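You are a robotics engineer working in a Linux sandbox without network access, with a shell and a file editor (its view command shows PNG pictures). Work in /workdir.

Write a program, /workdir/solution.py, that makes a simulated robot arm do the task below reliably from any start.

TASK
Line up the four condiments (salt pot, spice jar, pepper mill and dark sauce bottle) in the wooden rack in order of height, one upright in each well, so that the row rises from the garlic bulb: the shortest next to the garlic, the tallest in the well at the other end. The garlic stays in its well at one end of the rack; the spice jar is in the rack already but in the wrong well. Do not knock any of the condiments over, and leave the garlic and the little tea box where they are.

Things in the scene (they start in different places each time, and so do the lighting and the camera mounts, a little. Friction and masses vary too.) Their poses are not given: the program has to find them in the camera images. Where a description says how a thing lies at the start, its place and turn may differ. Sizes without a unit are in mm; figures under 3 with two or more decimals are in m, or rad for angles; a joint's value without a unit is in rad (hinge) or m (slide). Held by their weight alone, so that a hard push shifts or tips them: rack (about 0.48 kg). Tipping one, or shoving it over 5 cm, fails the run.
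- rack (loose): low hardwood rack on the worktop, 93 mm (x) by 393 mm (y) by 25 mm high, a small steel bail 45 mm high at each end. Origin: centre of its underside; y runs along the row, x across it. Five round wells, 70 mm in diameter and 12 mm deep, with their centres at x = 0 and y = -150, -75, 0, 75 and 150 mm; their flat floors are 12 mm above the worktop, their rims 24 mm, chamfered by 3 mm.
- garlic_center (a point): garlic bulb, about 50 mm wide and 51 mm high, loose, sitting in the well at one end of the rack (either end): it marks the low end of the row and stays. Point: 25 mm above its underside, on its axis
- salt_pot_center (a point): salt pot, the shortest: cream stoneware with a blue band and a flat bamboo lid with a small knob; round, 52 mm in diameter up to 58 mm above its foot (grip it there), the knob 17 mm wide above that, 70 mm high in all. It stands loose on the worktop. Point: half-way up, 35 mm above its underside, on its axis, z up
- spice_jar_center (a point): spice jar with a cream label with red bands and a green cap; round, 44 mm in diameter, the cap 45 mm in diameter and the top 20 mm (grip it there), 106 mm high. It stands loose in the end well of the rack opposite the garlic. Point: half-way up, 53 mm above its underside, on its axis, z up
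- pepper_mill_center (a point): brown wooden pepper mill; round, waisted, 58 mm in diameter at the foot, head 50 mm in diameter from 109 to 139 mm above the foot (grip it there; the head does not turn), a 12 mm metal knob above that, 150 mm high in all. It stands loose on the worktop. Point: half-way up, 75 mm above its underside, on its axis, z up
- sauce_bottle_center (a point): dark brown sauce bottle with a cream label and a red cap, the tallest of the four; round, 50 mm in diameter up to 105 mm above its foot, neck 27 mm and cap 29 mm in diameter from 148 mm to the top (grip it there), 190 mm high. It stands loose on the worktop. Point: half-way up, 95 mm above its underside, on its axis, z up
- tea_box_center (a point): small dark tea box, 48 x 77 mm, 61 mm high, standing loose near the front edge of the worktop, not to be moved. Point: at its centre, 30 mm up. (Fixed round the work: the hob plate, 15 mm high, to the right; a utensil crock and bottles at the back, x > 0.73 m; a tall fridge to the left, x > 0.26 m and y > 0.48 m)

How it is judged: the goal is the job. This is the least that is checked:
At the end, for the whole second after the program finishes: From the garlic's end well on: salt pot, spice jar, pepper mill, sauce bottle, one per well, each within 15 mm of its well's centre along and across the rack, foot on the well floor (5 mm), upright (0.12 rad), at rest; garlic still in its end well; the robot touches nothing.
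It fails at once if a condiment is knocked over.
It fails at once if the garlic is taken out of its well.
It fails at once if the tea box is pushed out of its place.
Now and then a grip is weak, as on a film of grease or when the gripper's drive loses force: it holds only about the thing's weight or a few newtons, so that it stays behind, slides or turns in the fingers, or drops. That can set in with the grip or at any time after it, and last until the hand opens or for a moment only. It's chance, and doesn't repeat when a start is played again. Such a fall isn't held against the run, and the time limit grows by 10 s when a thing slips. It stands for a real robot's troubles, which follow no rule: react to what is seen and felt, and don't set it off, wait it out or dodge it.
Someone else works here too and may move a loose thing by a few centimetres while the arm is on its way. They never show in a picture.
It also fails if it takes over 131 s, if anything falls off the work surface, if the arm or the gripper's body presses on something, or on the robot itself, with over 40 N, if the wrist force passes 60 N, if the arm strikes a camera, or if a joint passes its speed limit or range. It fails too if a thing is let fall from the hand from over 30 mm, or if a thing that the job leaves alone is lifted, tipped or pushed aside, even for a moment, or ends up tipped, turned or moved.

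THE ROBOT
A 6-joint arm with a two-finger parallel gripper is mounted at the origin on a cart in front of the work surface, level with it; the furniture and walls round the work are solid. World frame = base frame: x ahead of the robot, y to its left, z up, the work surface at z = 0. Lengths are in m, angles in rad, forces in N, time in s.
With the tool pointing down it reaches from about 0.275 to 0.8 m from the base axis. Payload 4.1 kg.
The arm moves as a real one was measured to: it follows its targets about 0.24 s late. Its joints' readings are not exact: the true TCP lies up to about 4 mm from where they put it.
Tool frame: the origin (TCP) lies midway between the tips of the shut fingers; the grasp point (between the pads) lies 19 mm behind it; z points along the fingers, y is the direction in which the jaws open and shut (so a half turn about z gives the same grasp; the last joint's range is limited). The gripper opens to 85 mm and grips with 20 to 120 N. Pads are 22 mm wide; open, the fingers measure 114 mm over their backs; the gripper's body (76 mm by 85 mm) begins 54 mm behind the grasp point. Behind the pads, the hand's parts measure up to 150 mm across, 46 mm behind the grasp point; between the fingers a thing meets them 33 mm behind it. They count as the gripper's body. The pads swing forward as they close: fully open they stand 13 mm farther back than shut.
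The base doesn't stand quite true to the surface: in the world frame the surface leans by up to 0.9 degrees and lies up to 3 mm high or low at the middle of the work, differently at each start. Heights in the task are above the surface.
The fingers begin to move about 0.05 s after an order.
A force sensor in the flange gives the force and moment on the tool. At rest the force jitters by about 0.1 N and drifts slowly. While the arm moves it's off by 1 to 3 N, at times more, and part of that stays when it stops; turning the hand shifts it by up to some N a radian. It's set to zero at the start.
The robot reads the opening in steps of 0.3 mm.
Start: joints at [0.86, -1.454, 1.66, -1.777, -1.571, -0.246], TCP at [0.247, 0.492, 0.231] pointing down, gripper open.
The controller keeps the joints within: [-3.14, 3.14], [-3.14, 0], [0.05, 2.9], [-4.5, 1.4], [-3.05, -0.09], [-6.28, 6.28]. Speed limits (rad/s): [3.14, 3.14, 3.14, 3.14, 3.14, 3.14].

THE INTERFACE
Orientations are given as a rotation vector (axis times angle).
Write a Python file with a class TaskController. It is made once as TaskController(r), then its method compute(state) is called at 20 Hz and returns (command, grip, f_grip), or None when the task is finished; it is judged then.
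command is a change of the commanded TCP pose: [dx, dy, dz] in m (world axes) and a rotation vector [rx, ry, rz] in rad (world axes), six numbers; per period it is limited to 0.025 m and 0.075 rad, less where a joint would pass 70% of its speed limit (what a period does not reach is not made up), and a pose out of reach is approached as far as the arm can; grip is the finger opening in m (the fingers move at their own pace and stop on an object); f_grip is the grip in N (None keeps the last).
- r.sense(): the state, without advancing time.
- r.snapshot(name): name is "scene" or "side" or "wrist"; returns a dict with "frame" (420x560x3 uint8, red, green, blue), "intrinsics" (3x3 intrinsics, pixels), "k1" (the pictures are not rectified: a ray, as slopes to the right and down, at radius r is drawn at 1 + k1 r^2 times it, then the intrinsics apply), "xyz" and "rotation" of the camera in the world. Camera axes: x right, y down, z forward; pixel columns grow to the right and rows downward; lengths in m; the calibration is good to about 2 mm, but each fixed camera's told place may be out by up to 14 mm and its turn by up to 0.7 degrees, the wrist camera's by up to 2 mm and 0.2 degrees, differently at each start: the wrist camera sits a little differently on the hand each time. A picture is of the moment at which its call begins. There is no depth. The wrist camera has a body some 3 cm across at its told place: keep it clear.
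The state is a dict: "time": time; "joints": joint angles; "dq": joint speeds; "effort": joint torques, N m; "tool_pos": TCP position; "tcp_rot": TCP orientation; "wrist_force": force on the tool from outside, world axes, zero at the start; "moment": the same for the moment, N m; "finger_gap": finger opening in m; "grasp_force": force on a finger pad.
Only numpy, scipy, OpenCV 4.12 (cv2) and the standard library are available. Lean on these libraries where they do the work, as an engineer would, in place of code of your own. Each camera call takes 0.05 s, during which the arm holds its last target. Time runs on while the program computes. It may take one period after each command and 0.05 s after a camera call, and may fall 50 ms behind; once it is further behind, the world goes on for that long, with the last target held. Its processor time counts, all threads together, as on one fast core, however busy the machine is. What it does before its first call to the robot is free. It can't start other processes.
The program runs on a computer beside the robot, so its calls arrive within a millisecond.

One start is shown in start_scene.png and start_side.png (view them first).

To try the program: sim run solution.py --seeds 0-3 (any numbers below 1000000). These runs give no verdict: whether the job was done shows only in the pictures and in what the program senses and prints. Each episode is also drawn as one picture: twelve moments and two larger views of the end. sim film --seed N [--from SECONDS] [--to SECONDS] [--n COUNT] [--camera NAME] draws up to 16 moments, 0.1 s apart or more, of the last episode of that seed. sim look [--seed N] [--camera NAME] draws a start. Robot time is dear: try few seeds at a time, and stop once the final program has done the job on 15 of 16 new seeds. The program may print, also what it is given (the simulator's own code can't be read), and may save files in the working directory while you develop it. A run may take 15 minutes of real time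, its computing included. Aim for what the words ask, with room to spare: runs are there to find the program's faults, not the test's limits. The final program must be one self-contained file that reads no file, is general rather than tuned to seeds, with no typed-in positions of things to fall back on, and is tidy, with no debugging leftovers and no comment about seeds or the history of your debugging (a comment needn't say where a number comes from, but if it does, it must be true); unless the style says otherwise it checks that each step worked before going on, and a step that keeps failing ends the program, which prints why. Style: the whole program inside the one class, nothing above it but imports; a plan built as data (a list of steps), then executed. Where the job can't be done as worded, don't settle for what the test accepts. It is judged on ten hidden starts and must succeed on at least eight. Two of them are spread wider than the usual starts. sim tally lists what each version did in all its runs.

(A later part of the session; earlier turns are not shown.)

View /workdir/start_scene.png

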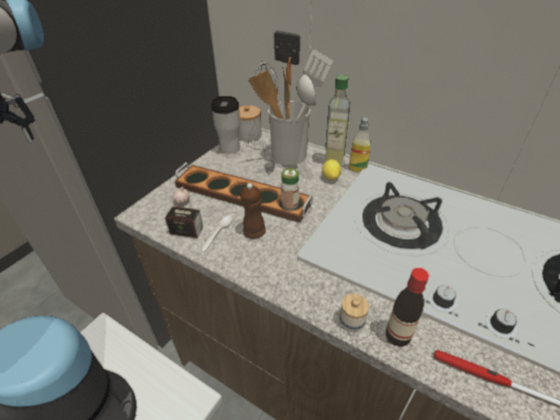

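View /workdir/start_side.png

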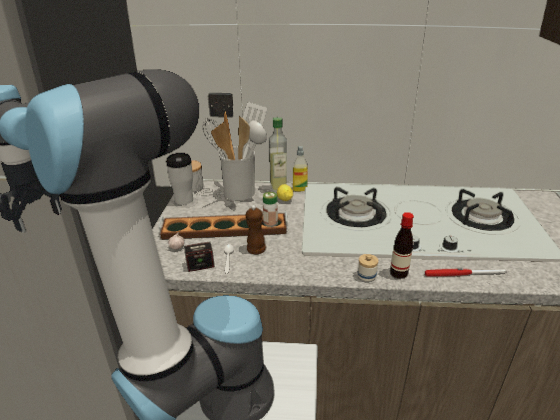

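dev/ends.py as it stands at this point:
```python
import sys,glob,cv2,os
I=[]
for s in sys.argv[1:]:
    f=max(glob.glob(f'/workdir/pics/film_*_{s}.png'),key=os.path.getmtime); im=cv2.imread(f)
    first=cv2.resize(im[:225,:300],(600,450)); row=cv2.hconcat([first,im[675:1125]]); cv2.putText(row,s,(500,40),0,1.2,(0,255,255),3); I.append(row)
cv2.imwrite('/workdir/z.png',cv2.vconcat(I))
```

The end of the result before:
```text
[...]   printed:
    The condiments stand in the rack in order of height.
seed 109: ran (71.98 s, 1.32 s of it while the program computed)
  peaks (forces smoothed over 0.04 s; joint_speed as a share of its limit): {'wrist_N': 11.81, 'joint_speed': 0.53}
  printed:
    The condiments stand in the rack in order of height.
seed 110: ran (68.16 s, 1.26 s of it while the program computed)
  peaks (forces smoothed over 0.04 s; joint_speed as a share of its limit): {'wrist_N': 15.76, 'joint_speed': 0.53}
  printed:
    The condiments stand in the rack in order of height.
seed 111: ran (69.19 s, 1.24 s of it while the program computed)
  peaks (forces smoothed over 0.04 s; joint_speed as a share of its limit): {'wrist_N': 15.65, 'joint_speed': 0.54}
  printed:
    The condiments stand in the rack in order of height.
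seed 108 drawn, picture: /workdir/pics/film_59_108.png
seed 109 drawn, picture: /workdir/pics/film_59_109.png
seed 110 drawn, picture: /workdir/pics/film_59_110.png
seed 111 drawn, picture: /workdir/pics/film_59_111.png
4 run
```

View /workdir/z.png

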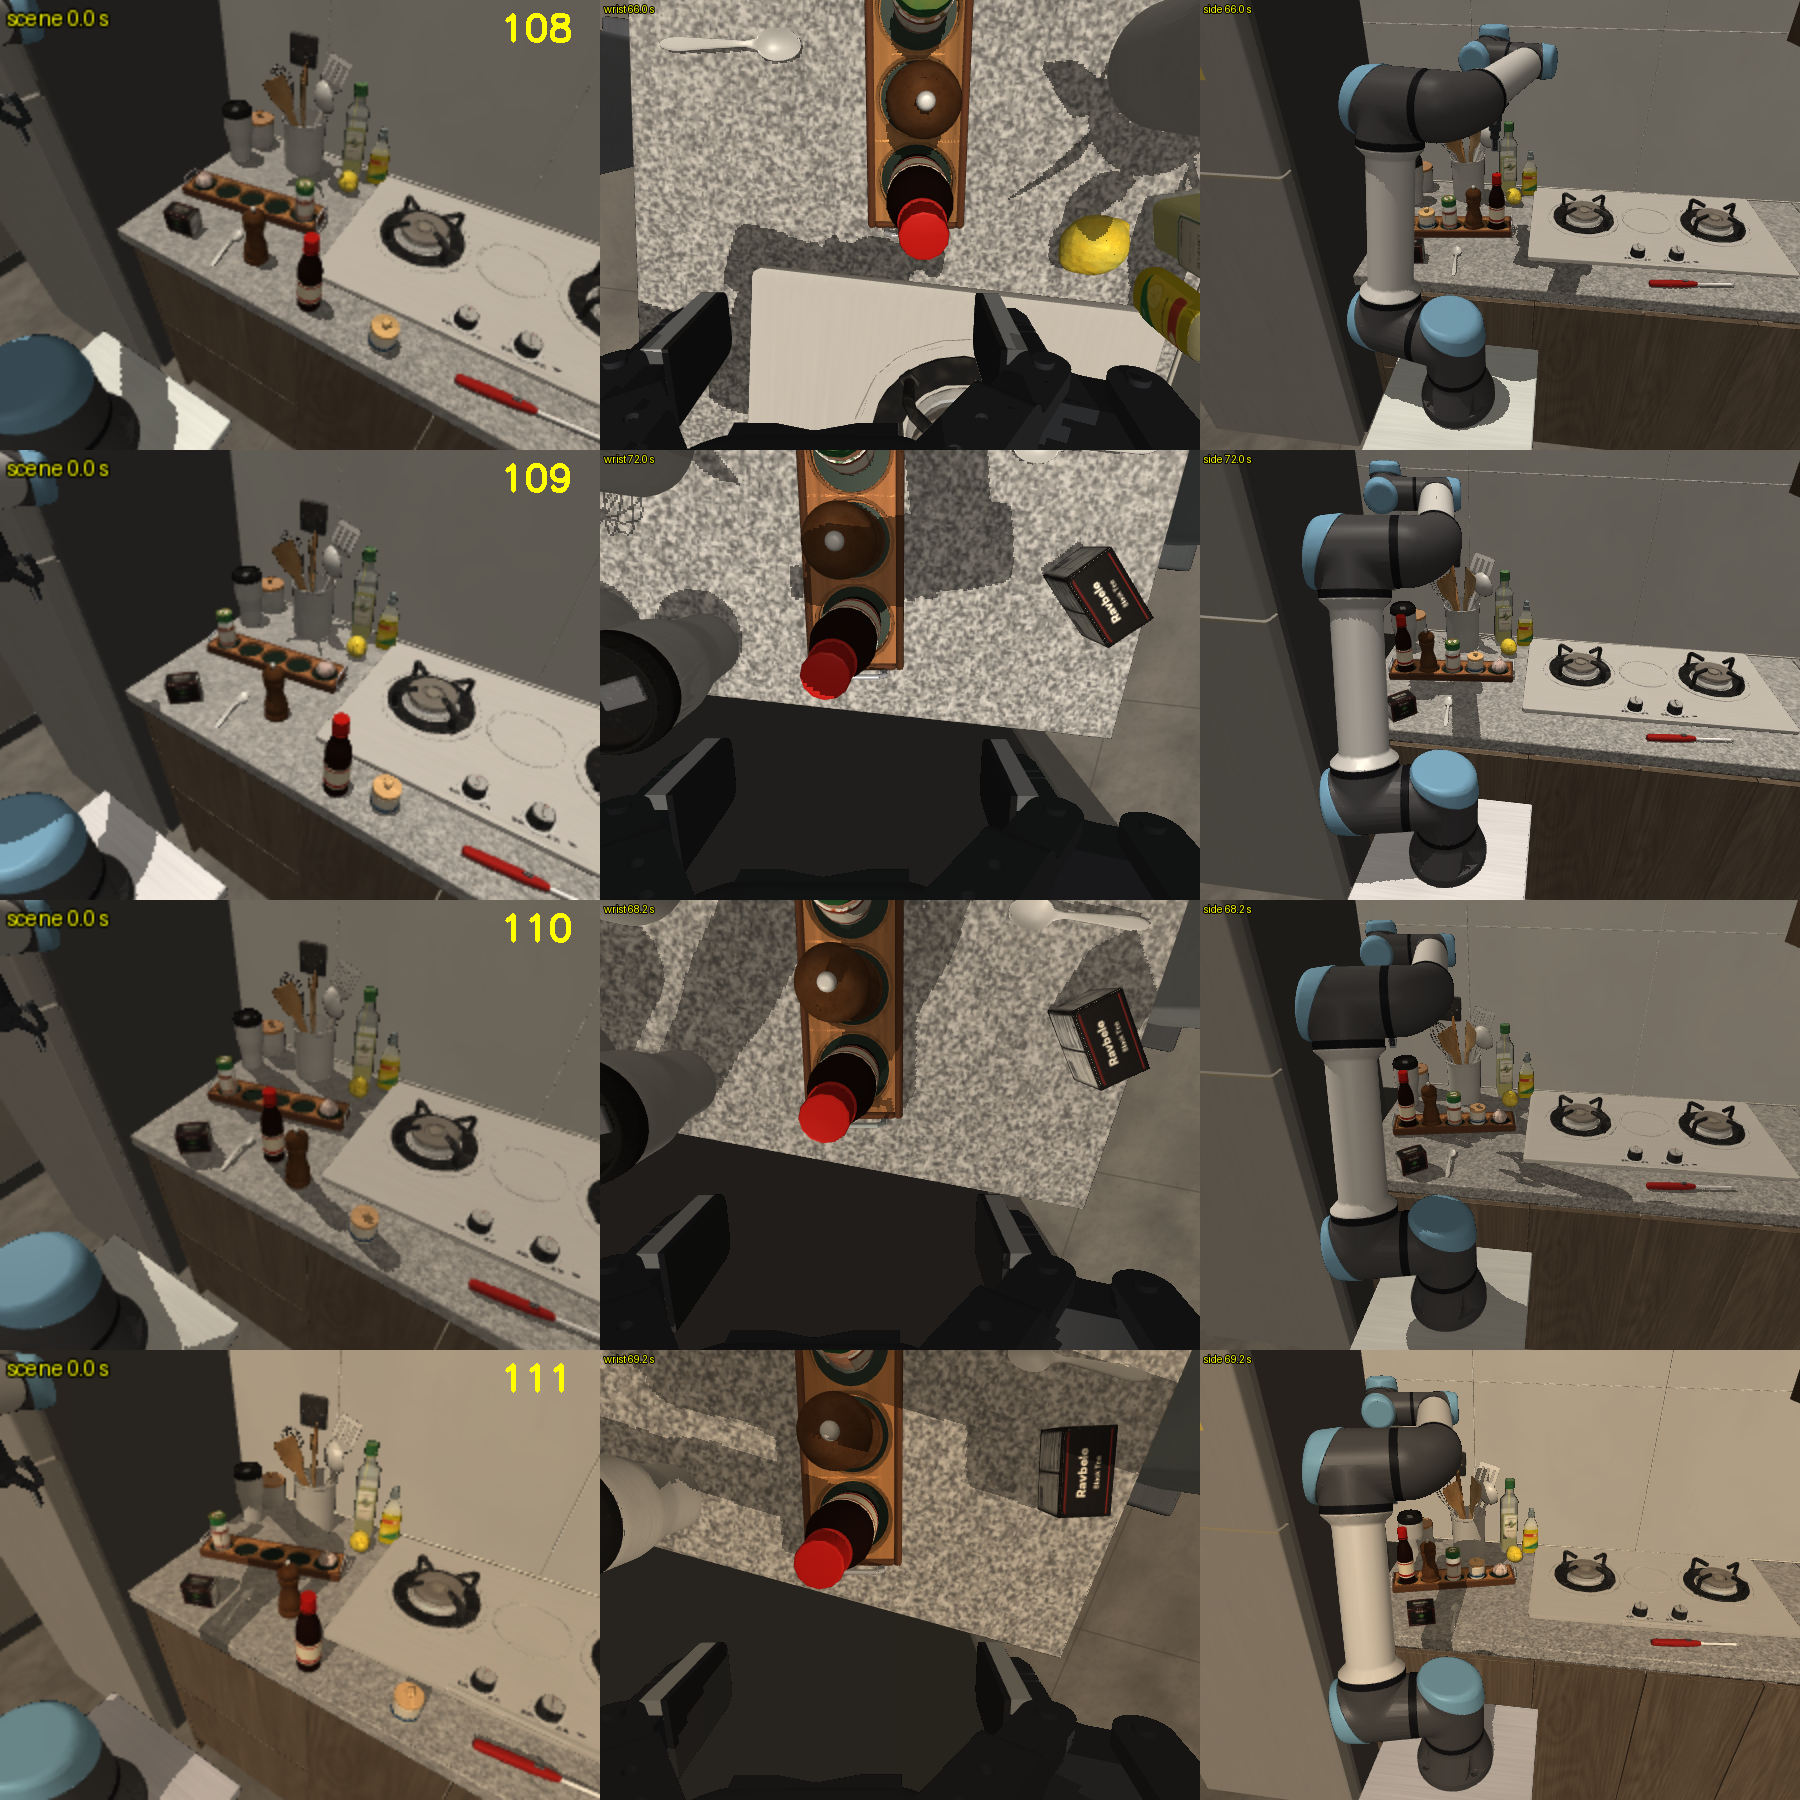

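```bash
cd /workdir && sim run solution.py --seeds 112-115 2>&1 | tail -50; python3 dev/ends.py 112 113 114 115
```

View /workdir/z.png

```text
seed 112: ran (67.92 s, 1.32 s of it while the program computed)
  peaks (forces smoothed over 0.04 s; joint_speed as a share of its limit): {'wrist_N': 15.11, 'joint_speed': 0.53}
  printed:
    The condiments stand in the rack in order of height.
seed 113: ran (83.18 s, 1.23 s of it while the program computed)
  peaks (forces smoothed over 0.04 s; joint_speed as a share of its limit): {'wrist_N': 18.14, 'joint_speed': 0.41}
  printed:
    The garlic is not in its well. It is left alone; the row rises towards the jar's first well.
    12.7 s: shelve spice jar 2, attempt 1: the grip has gone weak
    63.5 s: shelve sauce bottle 4, attempt 1: the grip has gone weak
    The condiments stand in the rack in order of height.
    The job is not done as worded: the garlic was not in its well, and it has been left where it was.
seed 114: ran (68.13 s, 1.28 s of it while the program computed)
  peaks (forces smoothed over 0.04 s; joint_speed as a share of its limit): {'wrist_N': 12.51, 'joint_speed': 0.54}
  printed:
    The condiments stand in the rack in order of height.
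seed 115: ran (67.96 s, 1.26 s of it while the program computed)
  peaks (forces smoothed over 0.04 s; joint_speed as a share of its limit): {'wrist_N': 14.6, 'joint_speed': 0.41}
  printed:
    The condiments stand in the rack in order of height.
seed 112 drawn, picture: /workdir/pics/film_63_112.png
seed 113 drawn, picture: /workdir/pics/film_63_113.png
seed 114 drawn, picture: /workdir/pics/film_63_114.png
seed 115 drawn, picture: /workdir/pics/film_63_115.png
4 run
```

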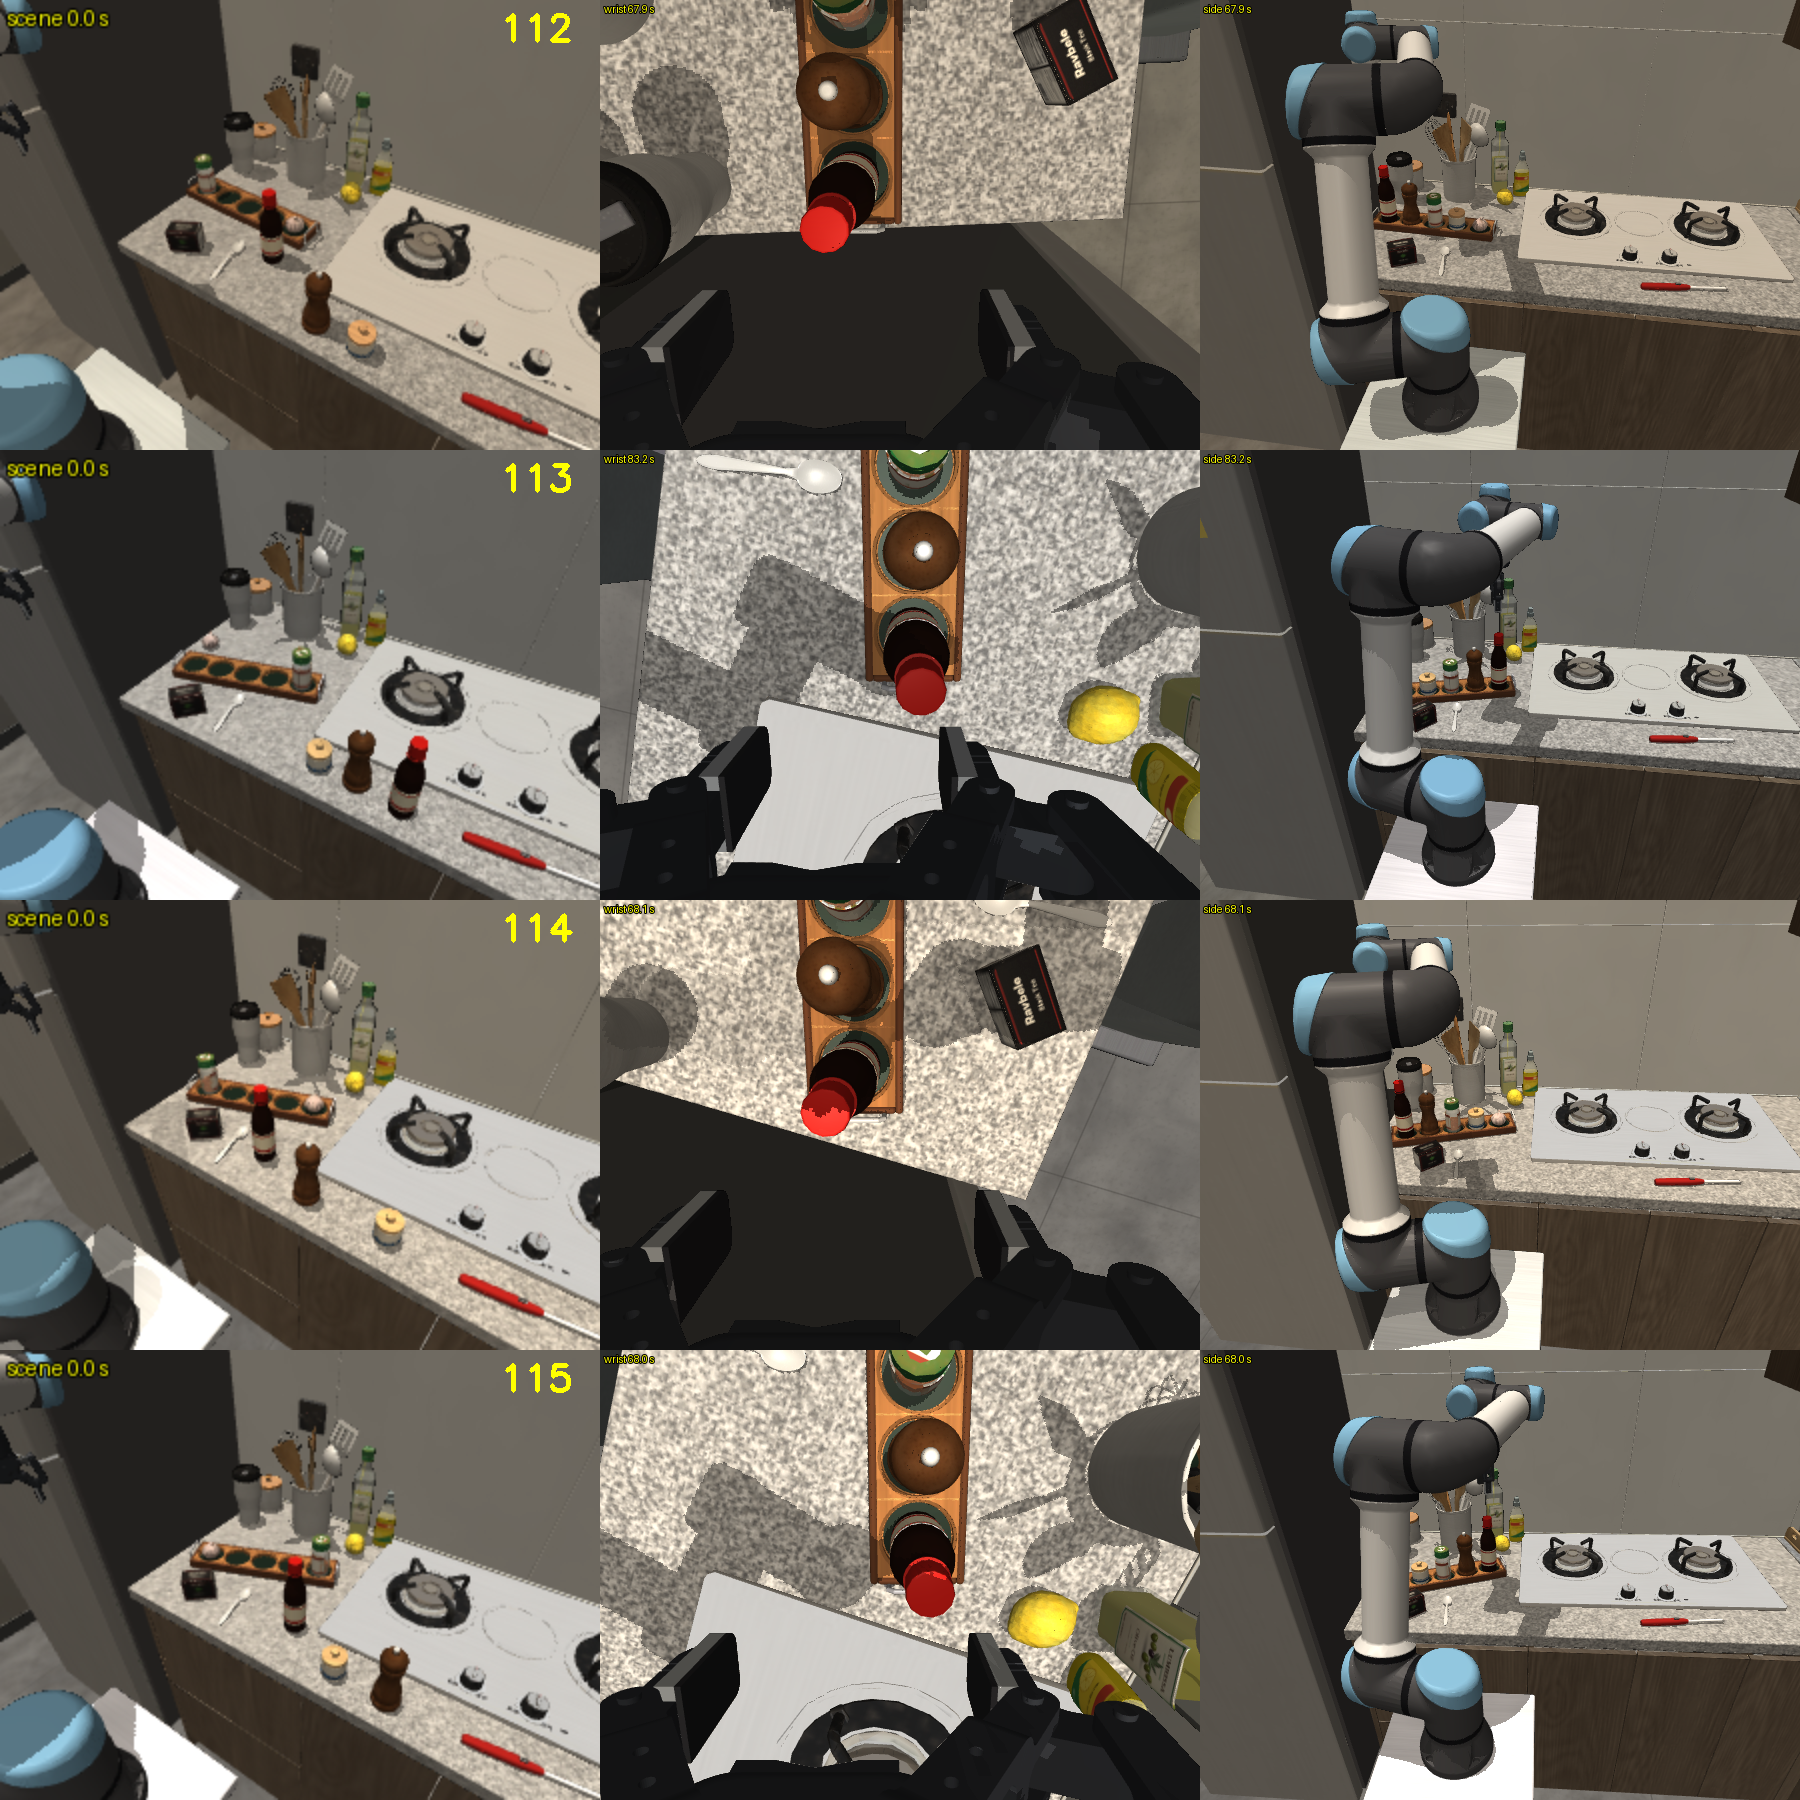

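```bash
cd /workdir && sim run solution.py --seeds 116-119 2>&1 | tail -50; python3 dev/ends.py 116 117 118 119
```

View /workdir/z.png

```text
seed 116: ran (67.57 s, 1.27 s of it while the program computed)
  peaks (forces smoothed over 0.04 s; joint_speed as a share of its limit): {'wrist_N': 14.14, 'joint_speed': 0.41}
  printed:
    The condiments stand in the rack in order of height.
seed 117: ran (66.81 s, 1.26 s of it while the program computed)
  peaks (forces smoothed over 0.04 s; joint_speed as a share of its limit): {'wrist_N': 16.03, 'joint_speed': 0.41}; upsets: ['salt_pot was moved 29 mm at 47.7 s']
  printed:
    The condiments stand in the rack in order of height.
seed 118: ran (69.23 s, 1.28 s of it while the program computed)
  peaks (forces smoothed over 0.04 s; joint_speed as a share of its limit): {'wrist_N': 16.95, 'joint_speed': 0.41}; upsets: ['salt_pot was moved 15 mm at 10.2 s']
  printed:
    The garlic is not in its well. It is left alone; the row rises towards the jar's first well.
    The condiments stand in the rack in order of height.
    The job is not done as worded: the garlic was not in its well, and it has been left where it was.
seed 119: ran (82.81 s, 1.41 s of it while the program computed)
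  peaks (forces smoothed over 0.04 s; joint_speed as a share of its limit): {'wrist_N': 17.5, 'joint_speed': 0.53}; upsets: ['salt_pot was moved 27 mm at 38.7 s']
  printed:
    44.8 s: shelve salt pot 1, attempt 1: the grip has gone weak
    The condiments stand in the rack in order of height.
seed 116 drawn, picture: /workdir/pics/film_67_116.png
seed 117 drawn, picture: /workdir/pics/film_67_117.png
seed 118 drawn, picture: /workdir/pics/film_67_118.png
seed 119 drawn, picture: /workdir/pics/film_67_119.png
4 run
```

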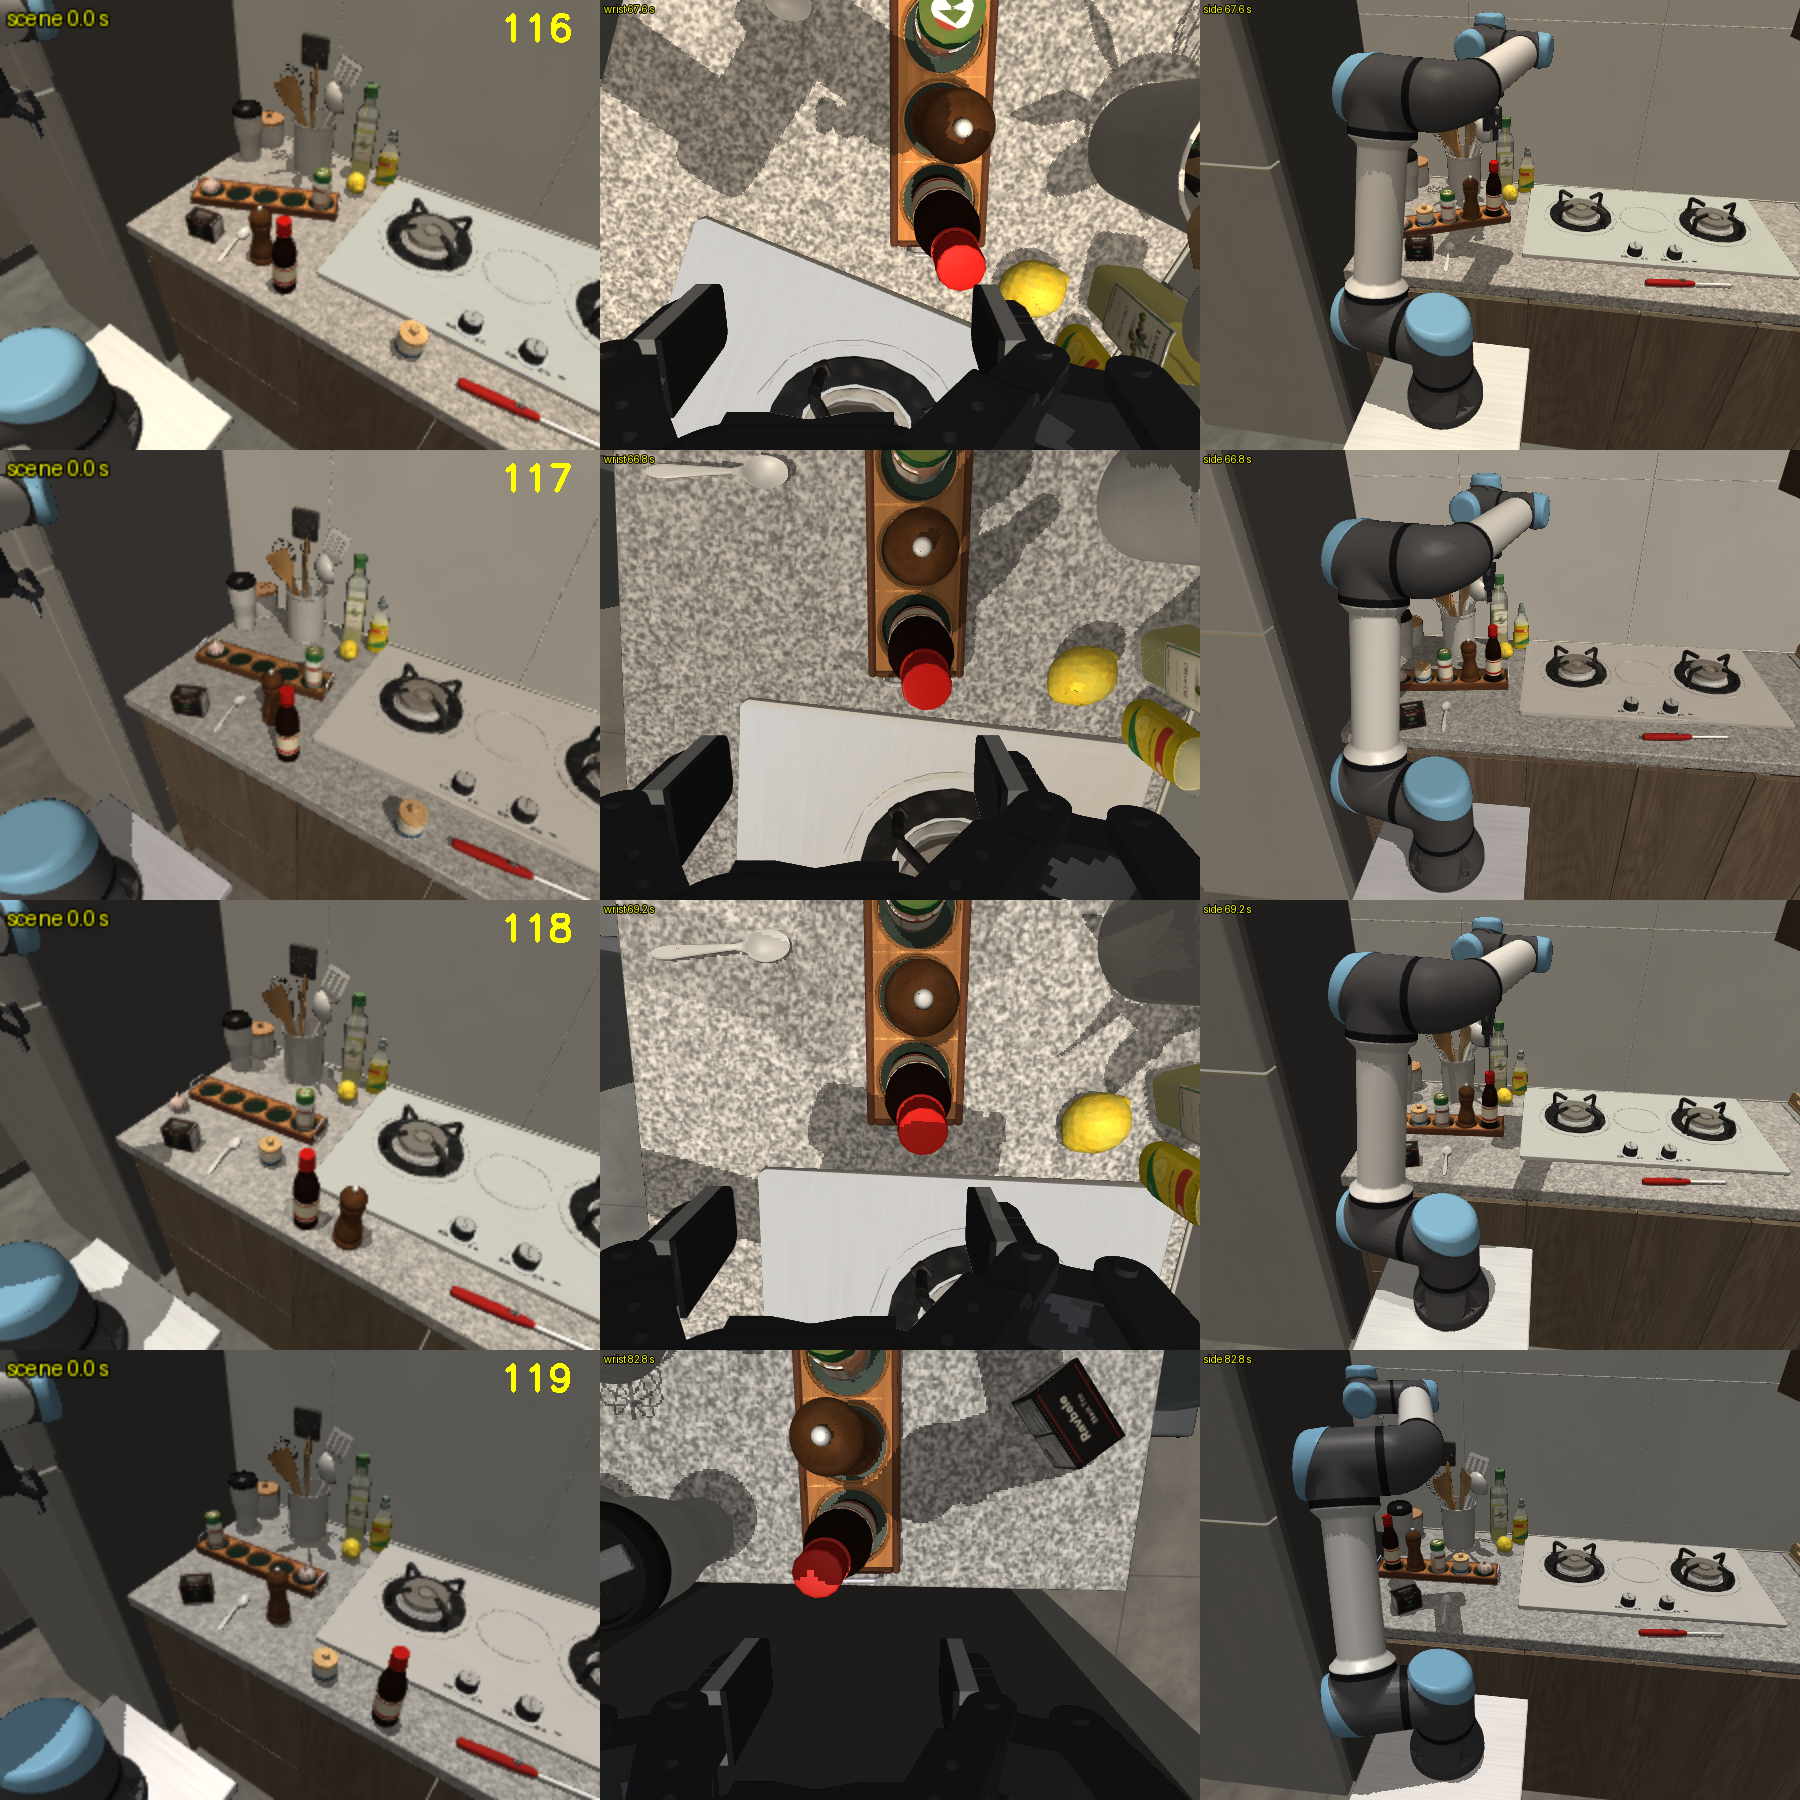

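```bash
cd /workdir && for s in 103 107 113 118; do sim look --seed $s --camera scene; done > /tmp/l.txt; cat /tmp/l.txt; python3 - <<'E'
import re,cv2
fs=re.findall(r'/workdir/\S+png',open('/tmp/l.txt').read())+['/workdir/start_scene.png','/workdir/start_side.png']
I=[cv2.resize(cv2.imread(f),(600,450)) for f in fs]
cv2.imwrite('/workdir/y.png',cv2.vconcat([cv2.hconcat(I[:3]),cv2.hconcat(I[3:6])]))
E
sim run solution.py --seeds 120-123 2>&1 | tail -50; python3 dev/ends.py 120 121 122 123
```

View /workdir/y.png

View /workdir/z.png

```text
picture: /workdir/pics/look_57.png
picture: /workdir/pics/look_58.png
picture: /workdir/pics/look_59.png
picture: /workdir/pics/look_60.png
seed 120: ran (69.34 s, 1.34 s of it while the program computed)
  peaks (forces smoothed over 0.04 s; joint_speed as a share of its limit): {'wrist_N': 13.93, 'joint_speed': 0.54}
  printed:
    The condiments stand in the rack in order of height.
seed 121: ran (79.88 s, 1.28 s of it while the program computed)
  peaks (forces smoothed over 0.04 s; joint_speed as a share of its limit): {'wrist_N': 17.9, 'joint_speed': 0.41}; upsets: ['salt_pot was moved 15 mm at 10.2 s']
  printed:
    25.4 s: shelve salt pot 1, attempt 1: the grip has gone weak
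    60.8 s: shelve pepper mill 3, attempt 1: the grip has gone weak
    The condiments stand in the rack in order of height.
seed 122: ran (73.37 s, 1.32 s of it while the program computed)
  peaks (forces smoothed over 0.04 s; joint_speed as a share of its limit): {'wrist_N': 19.78, 'joint_speed': 0.54}; upsets: ['salt_pot was moved 25 mm at 23.9 s']
  printed:
    The condiments stand in the rack in order of height.
seed 123: ran (71.32 s, 1.37 s of it while the program computed)
  peaks (forces smoothed over 0.04 s; joint_speed as a share of its limit): {'wrist_N': 12.84, 'joint_speed': 0.41}; upsets: ['salt_pot was moved 18 mm at 24.7 s']
  printed:
    The condiments stand in the rack in order of height.
seed 120 drawn, picture: /workdir/pics/film_71_120.png
seed 121 drawn, picture: /workdir/pics/film_71_121.png
seed 122 drawn, picture: /workdir/pics/film_71_122.png
seed 123 drawn, picture: /workdir/pics/film_71_123.png
4 run
```

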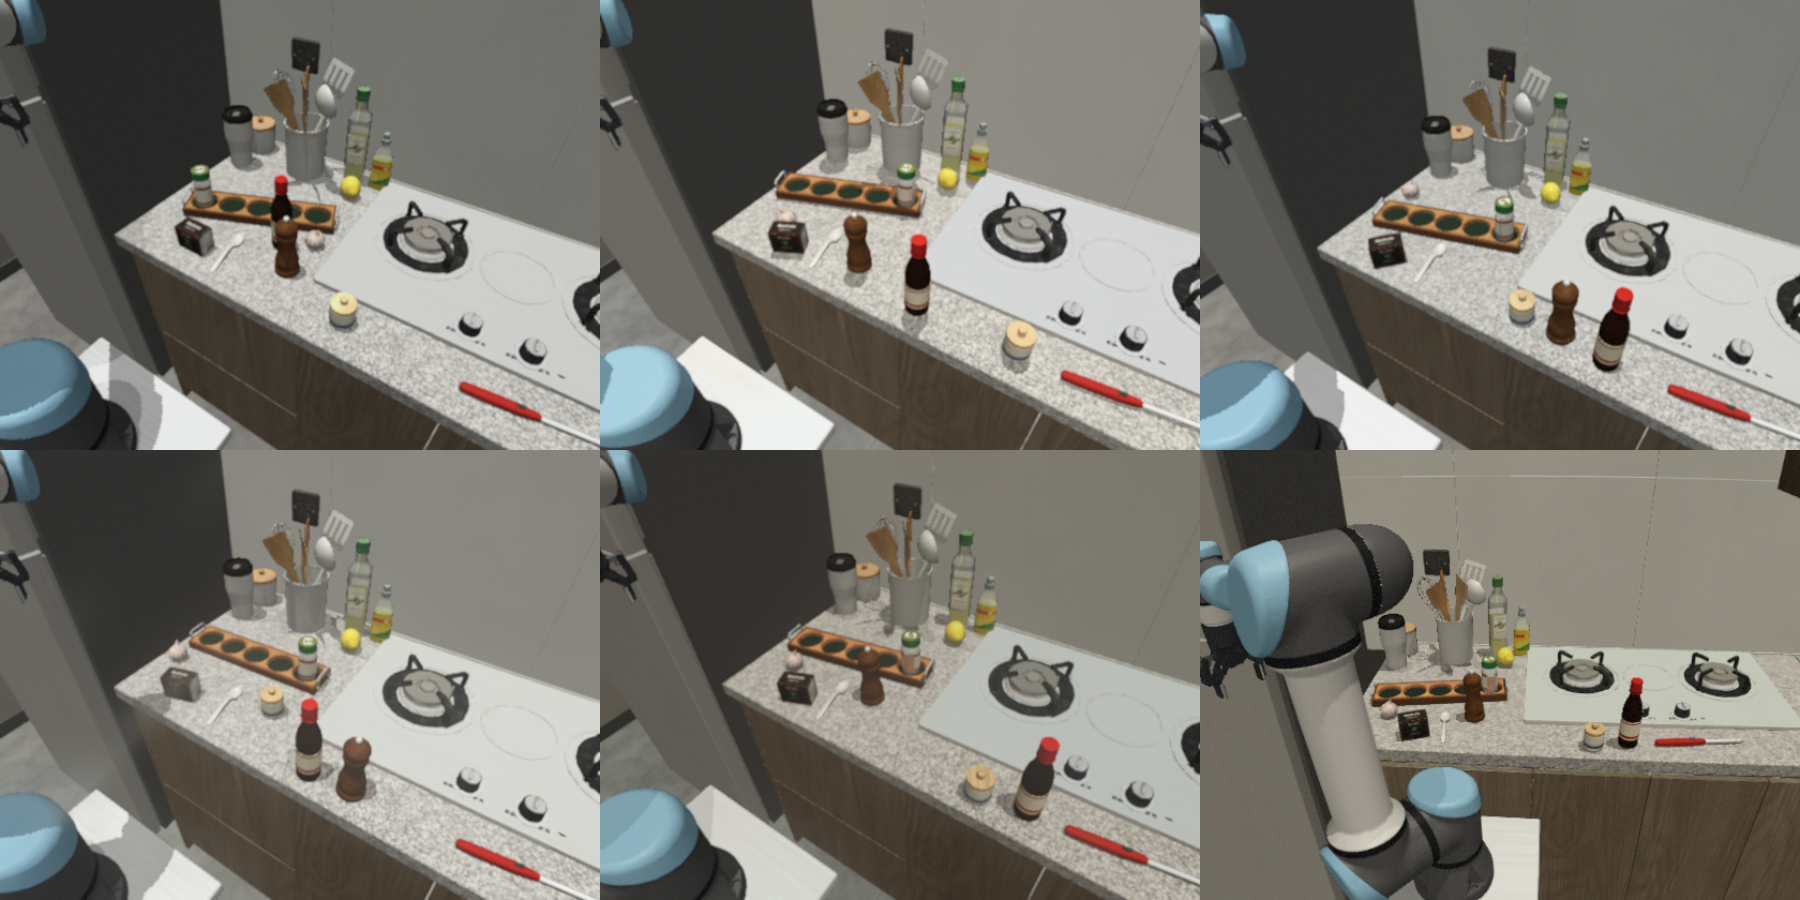

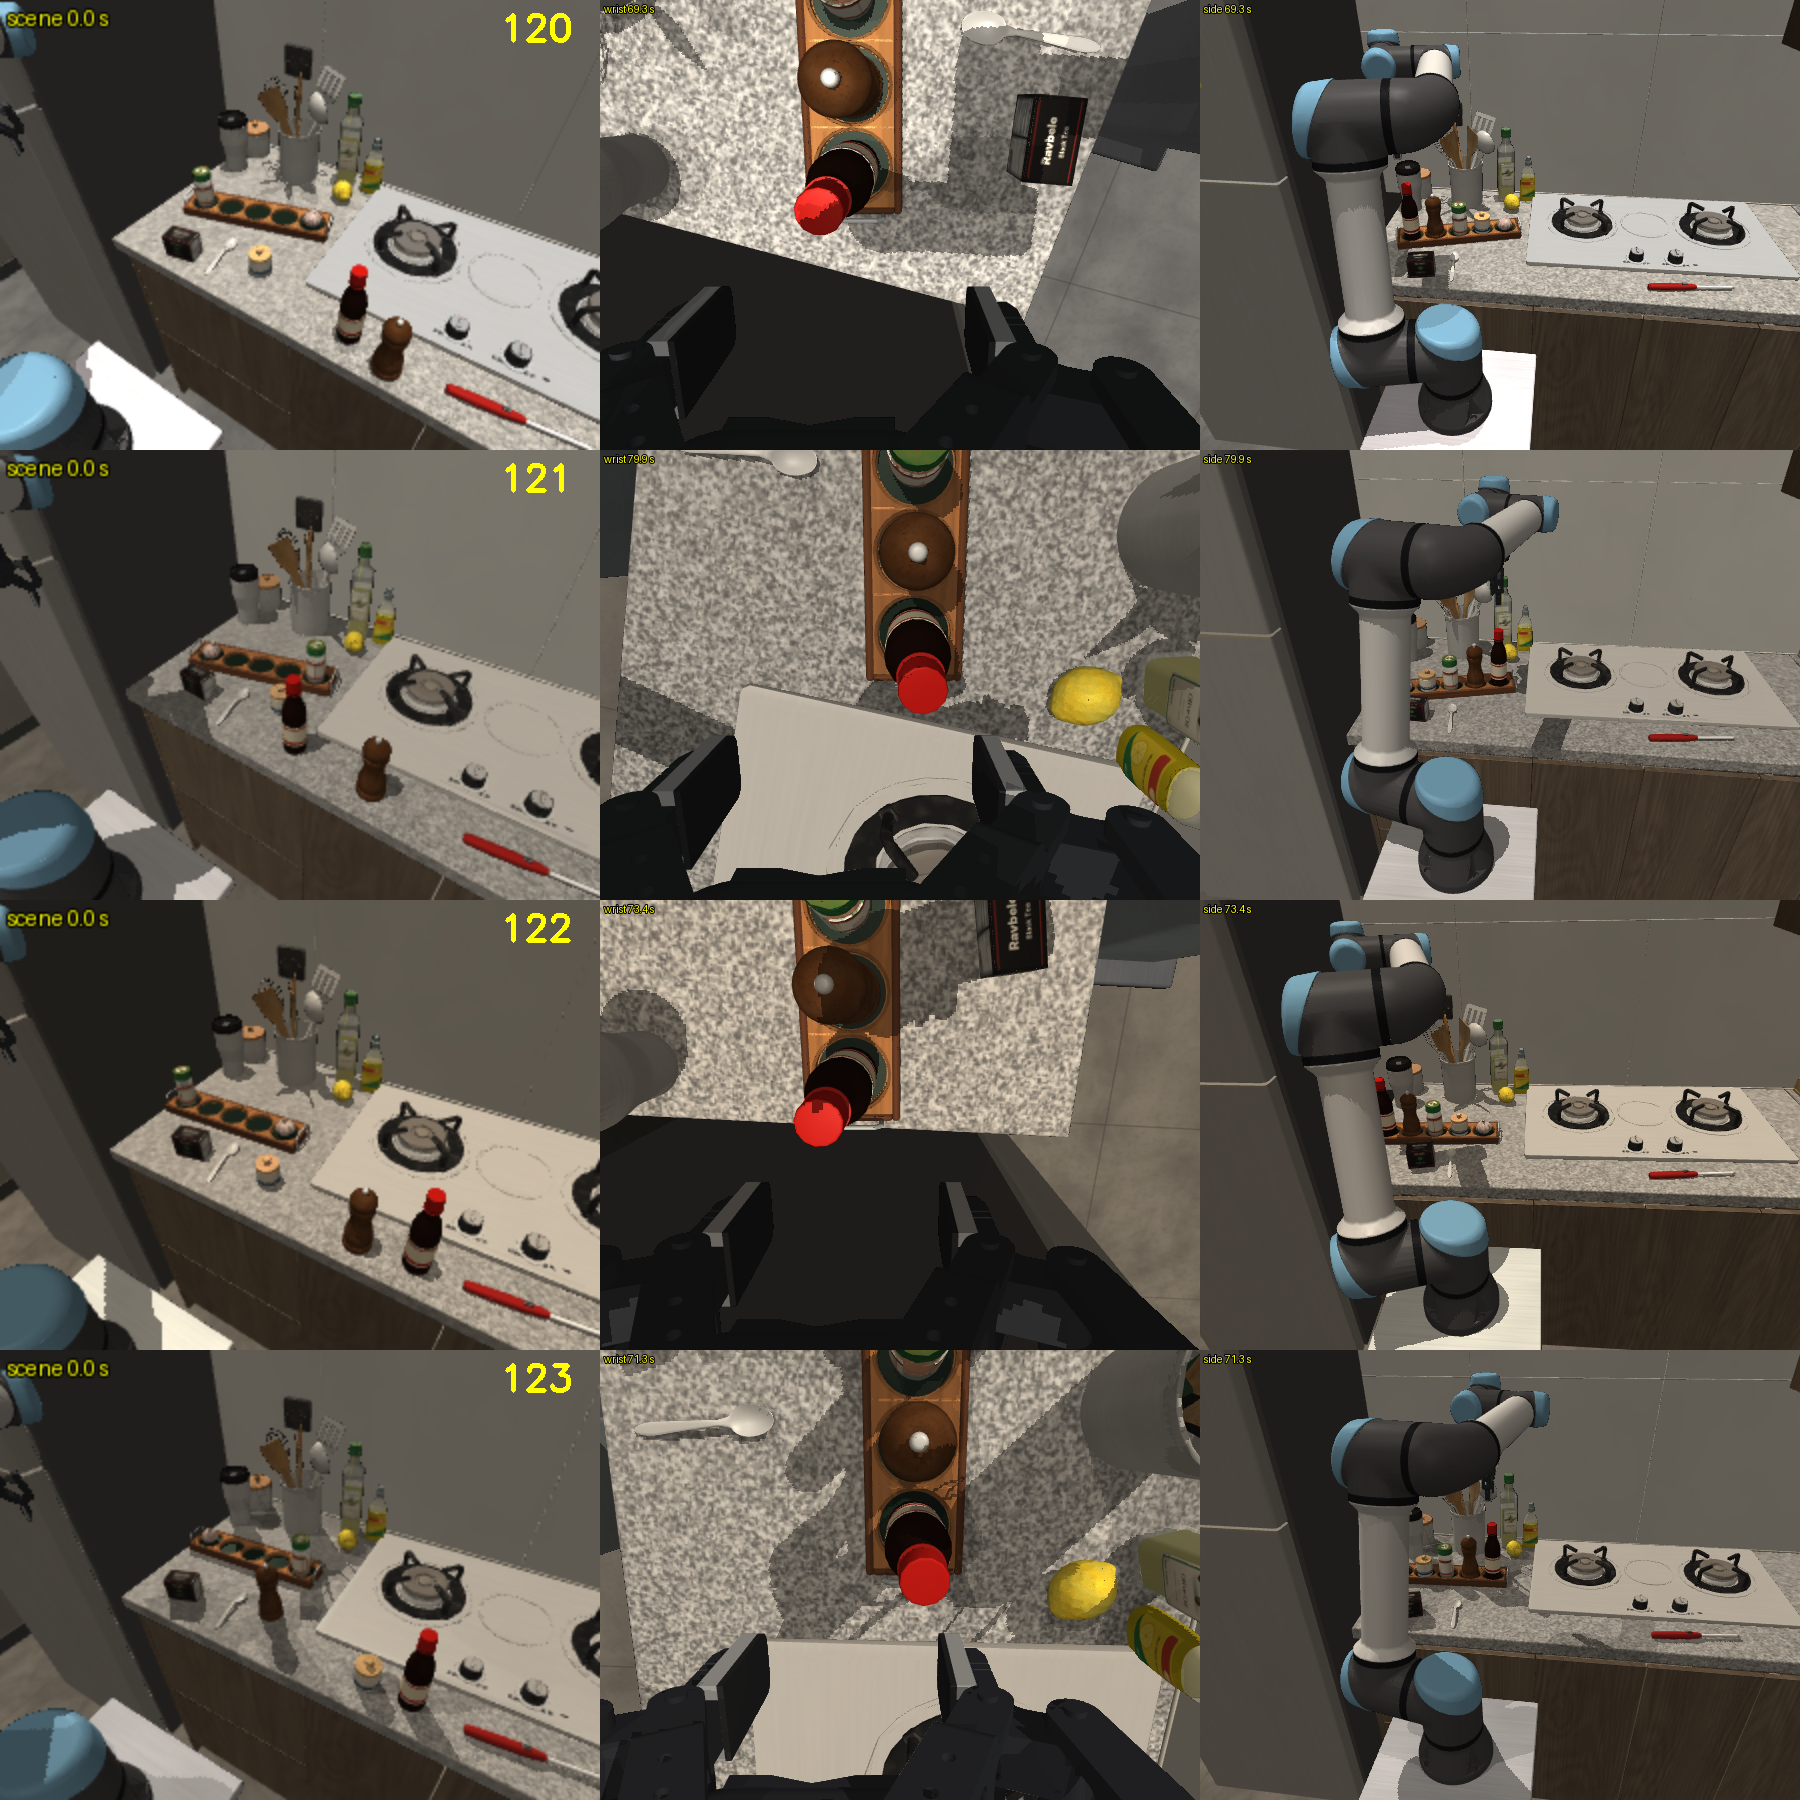

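```bash
cd /workdir && sim run solution.py --seeds 124-125 2>&1 | tail -30; python3 dev/ends.py 124 125; sim tally | tail -7; md5sum solution.py; grep -nE "seed|debug|open\(|TODO" solution.py; grep -n "#" solution.py | cut -c1-160; wc -l solution.py
```

View /workdir/z.png

```text
seed 124: ran (69.94 s, 1.39 s of it while the program computed)
  peaks (forces smoothed over 0.04 s; joint_speed as a share of its limit): {'wrist_N': 18.72, 'joint_speed': 0.55}
  printed:
    The condiments stand in the rack in order of height.
seed 125: ran (73.08 s, 1.33 s of it while the program computed)
  peaks (forces smoothed over 0.04 s; joint_speed as a share of its limit): {'wrist_N': 16.99, 'joint_speed': 0.41}; upsets: ['salt_pot was moved 32 mm at 53.2 s']
  printed:
    12.8 s: shelve spice jar 2, attempt 1: the grip has gone weak
    The condiments stand in the rack in order of height.
seed 124 drawn, picture: /workdir/pics/film_73_124.png
seed 125 drawn, picture: /workdir/pics/film_73_125.png
2 run
version 13, dev/logged.py: 1 runs, on seeds 25; peak wrist force 13 N, highest fall 0 mm, largest shift of a thing to be left alone 0 mm
version 14, dev/dropped.py: 2 runs, on seeds 24-25; peak wrist force 4 N, highest fall 18 mm, largest shift of a thing to be left alone 2 mm
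version 15, dev/dropped.py: 2 runs, on seeds 24,26; peak wrist force 52 N, highest fall 16 mm, largest shift of a thing to be left alone 24 mm
version 16, dev/dropped.py: 1 runs, on seeds 24; peak wrist force 20 N, highest fall 2 mm, largest shift of a thing to be left alone 0 mm
version 17, dev/logged.py: 1 runs, on seeds 11; peak wrist force 22 N, highest fall 0 mm, largest shift of a thing to be left alone 0 mm
version 18, solution.py: 8 runs, on seeds 100-107; peak wrist force 52 N, highest fall 0 mm, largest shift of a thing to be left alone 0 mm
version 19, solution.py as it stands: 18 runs, on seeds 108-125; peak wrist force 20 N, highest fall 0 mm, largest shift of a thing to be left alone 0 mm
73e8777994278e276f1731e0739918eb  solution.py
25:    PAD = 0.019  # from the TCP back to the middle of the pads
26:    LEAST_ROOM = -0.004  # the clearance model encloses things generously, so it may overlap a little
30:    CARRY_HEIGHTS = (0.035, 0.074, 0.13, 0.215)  # of a held thing's foot; the lowest that is clear is used
32:    # The fixed furniture: the things at the back, the fridge, the hob's near left corner,
33:    # and the edges (tip, root) of two utensils that lean out of the crock.
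38:    # The (x, y) spans that are searched, and the hand positions from which they are seen.
42:    # The centres of the wells' floors in the rack's frame.
45:    # Colour classes: spans of hue (degrees), saturation, and brightness relative to the worktop.
60:    # Shortest first. grip: TCP height above the foot. bulk: (radius, top) of cylinders that enclose it.
61:    # parts, top down: (colour, colour around it if known, profile of (height, radius) in mm).
62:    # flank: further parts, which help only when the thing has fallen over.
83:    # How far a fit may stray from its starting pose: x, y, z in m and turns about them in rad.
99:        self.lost = False  # whether the thing being worked on has to be searched for
109:    # ---- The plan ----
161:        # The worktop as a plane z = (x, y, 1) . slope; two extra rows keep its lean small where the feet do not fix it.
171:        # Things are carried over the height of the garlic and the tea box unless both places are known.
198:            # An arm that overshot and came back down would press a thing that has stayed behind onto the worktop.
208:    # ---- Picking, carrying and setting down ----
336:        # The mill's round head may settle a little sideways between the pads without harm.
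371:    # ---- Getting over slips and falls ----
413:            # The foot's place is less well known in a slanted hand.
509:    # ---- Clearance ----
529:        # Balls in the tool frame, (x, y, z, radius): body, wrist, camera and its bracket, pads and their links.
550:            # A slanted hand must also keep off the things at the back, the fridge and the robot's own base.
586:        # Passing over the hob's edge costs extra: a thing that dropped there would topple.
602:    # ---- Motion ----
640:        # Leading the target by part of the arm's lag shortens the settling.
669:        # The hand must also be above whatever stands between its fingers before it moves off.
708:    # ---- Seeing ----
723:                    # A fallen thing is searched for with its x axis pointing down.
838:            # The near side of a well's floor is hidden, so there the outline is the rim's.
872:                # Against a background of the same class, a plain step in colour counts for a little less.
912:            # A green well floor can pass for the cap's outline, but it has no pale logo.
967 solution.py
```

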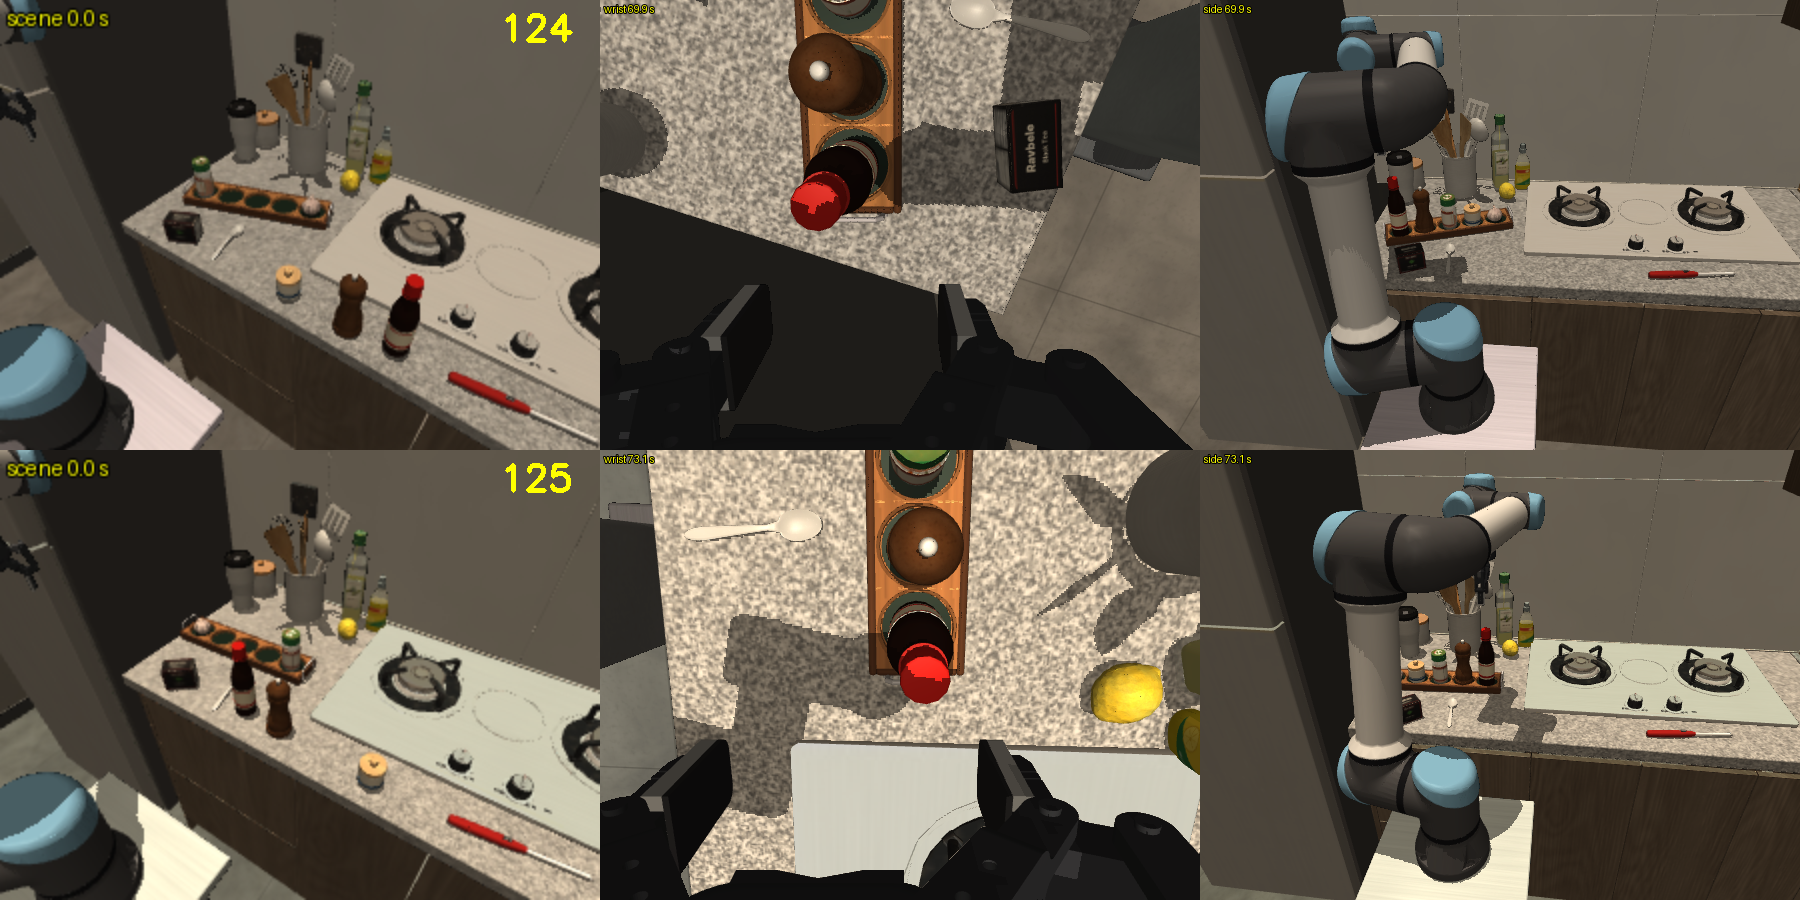

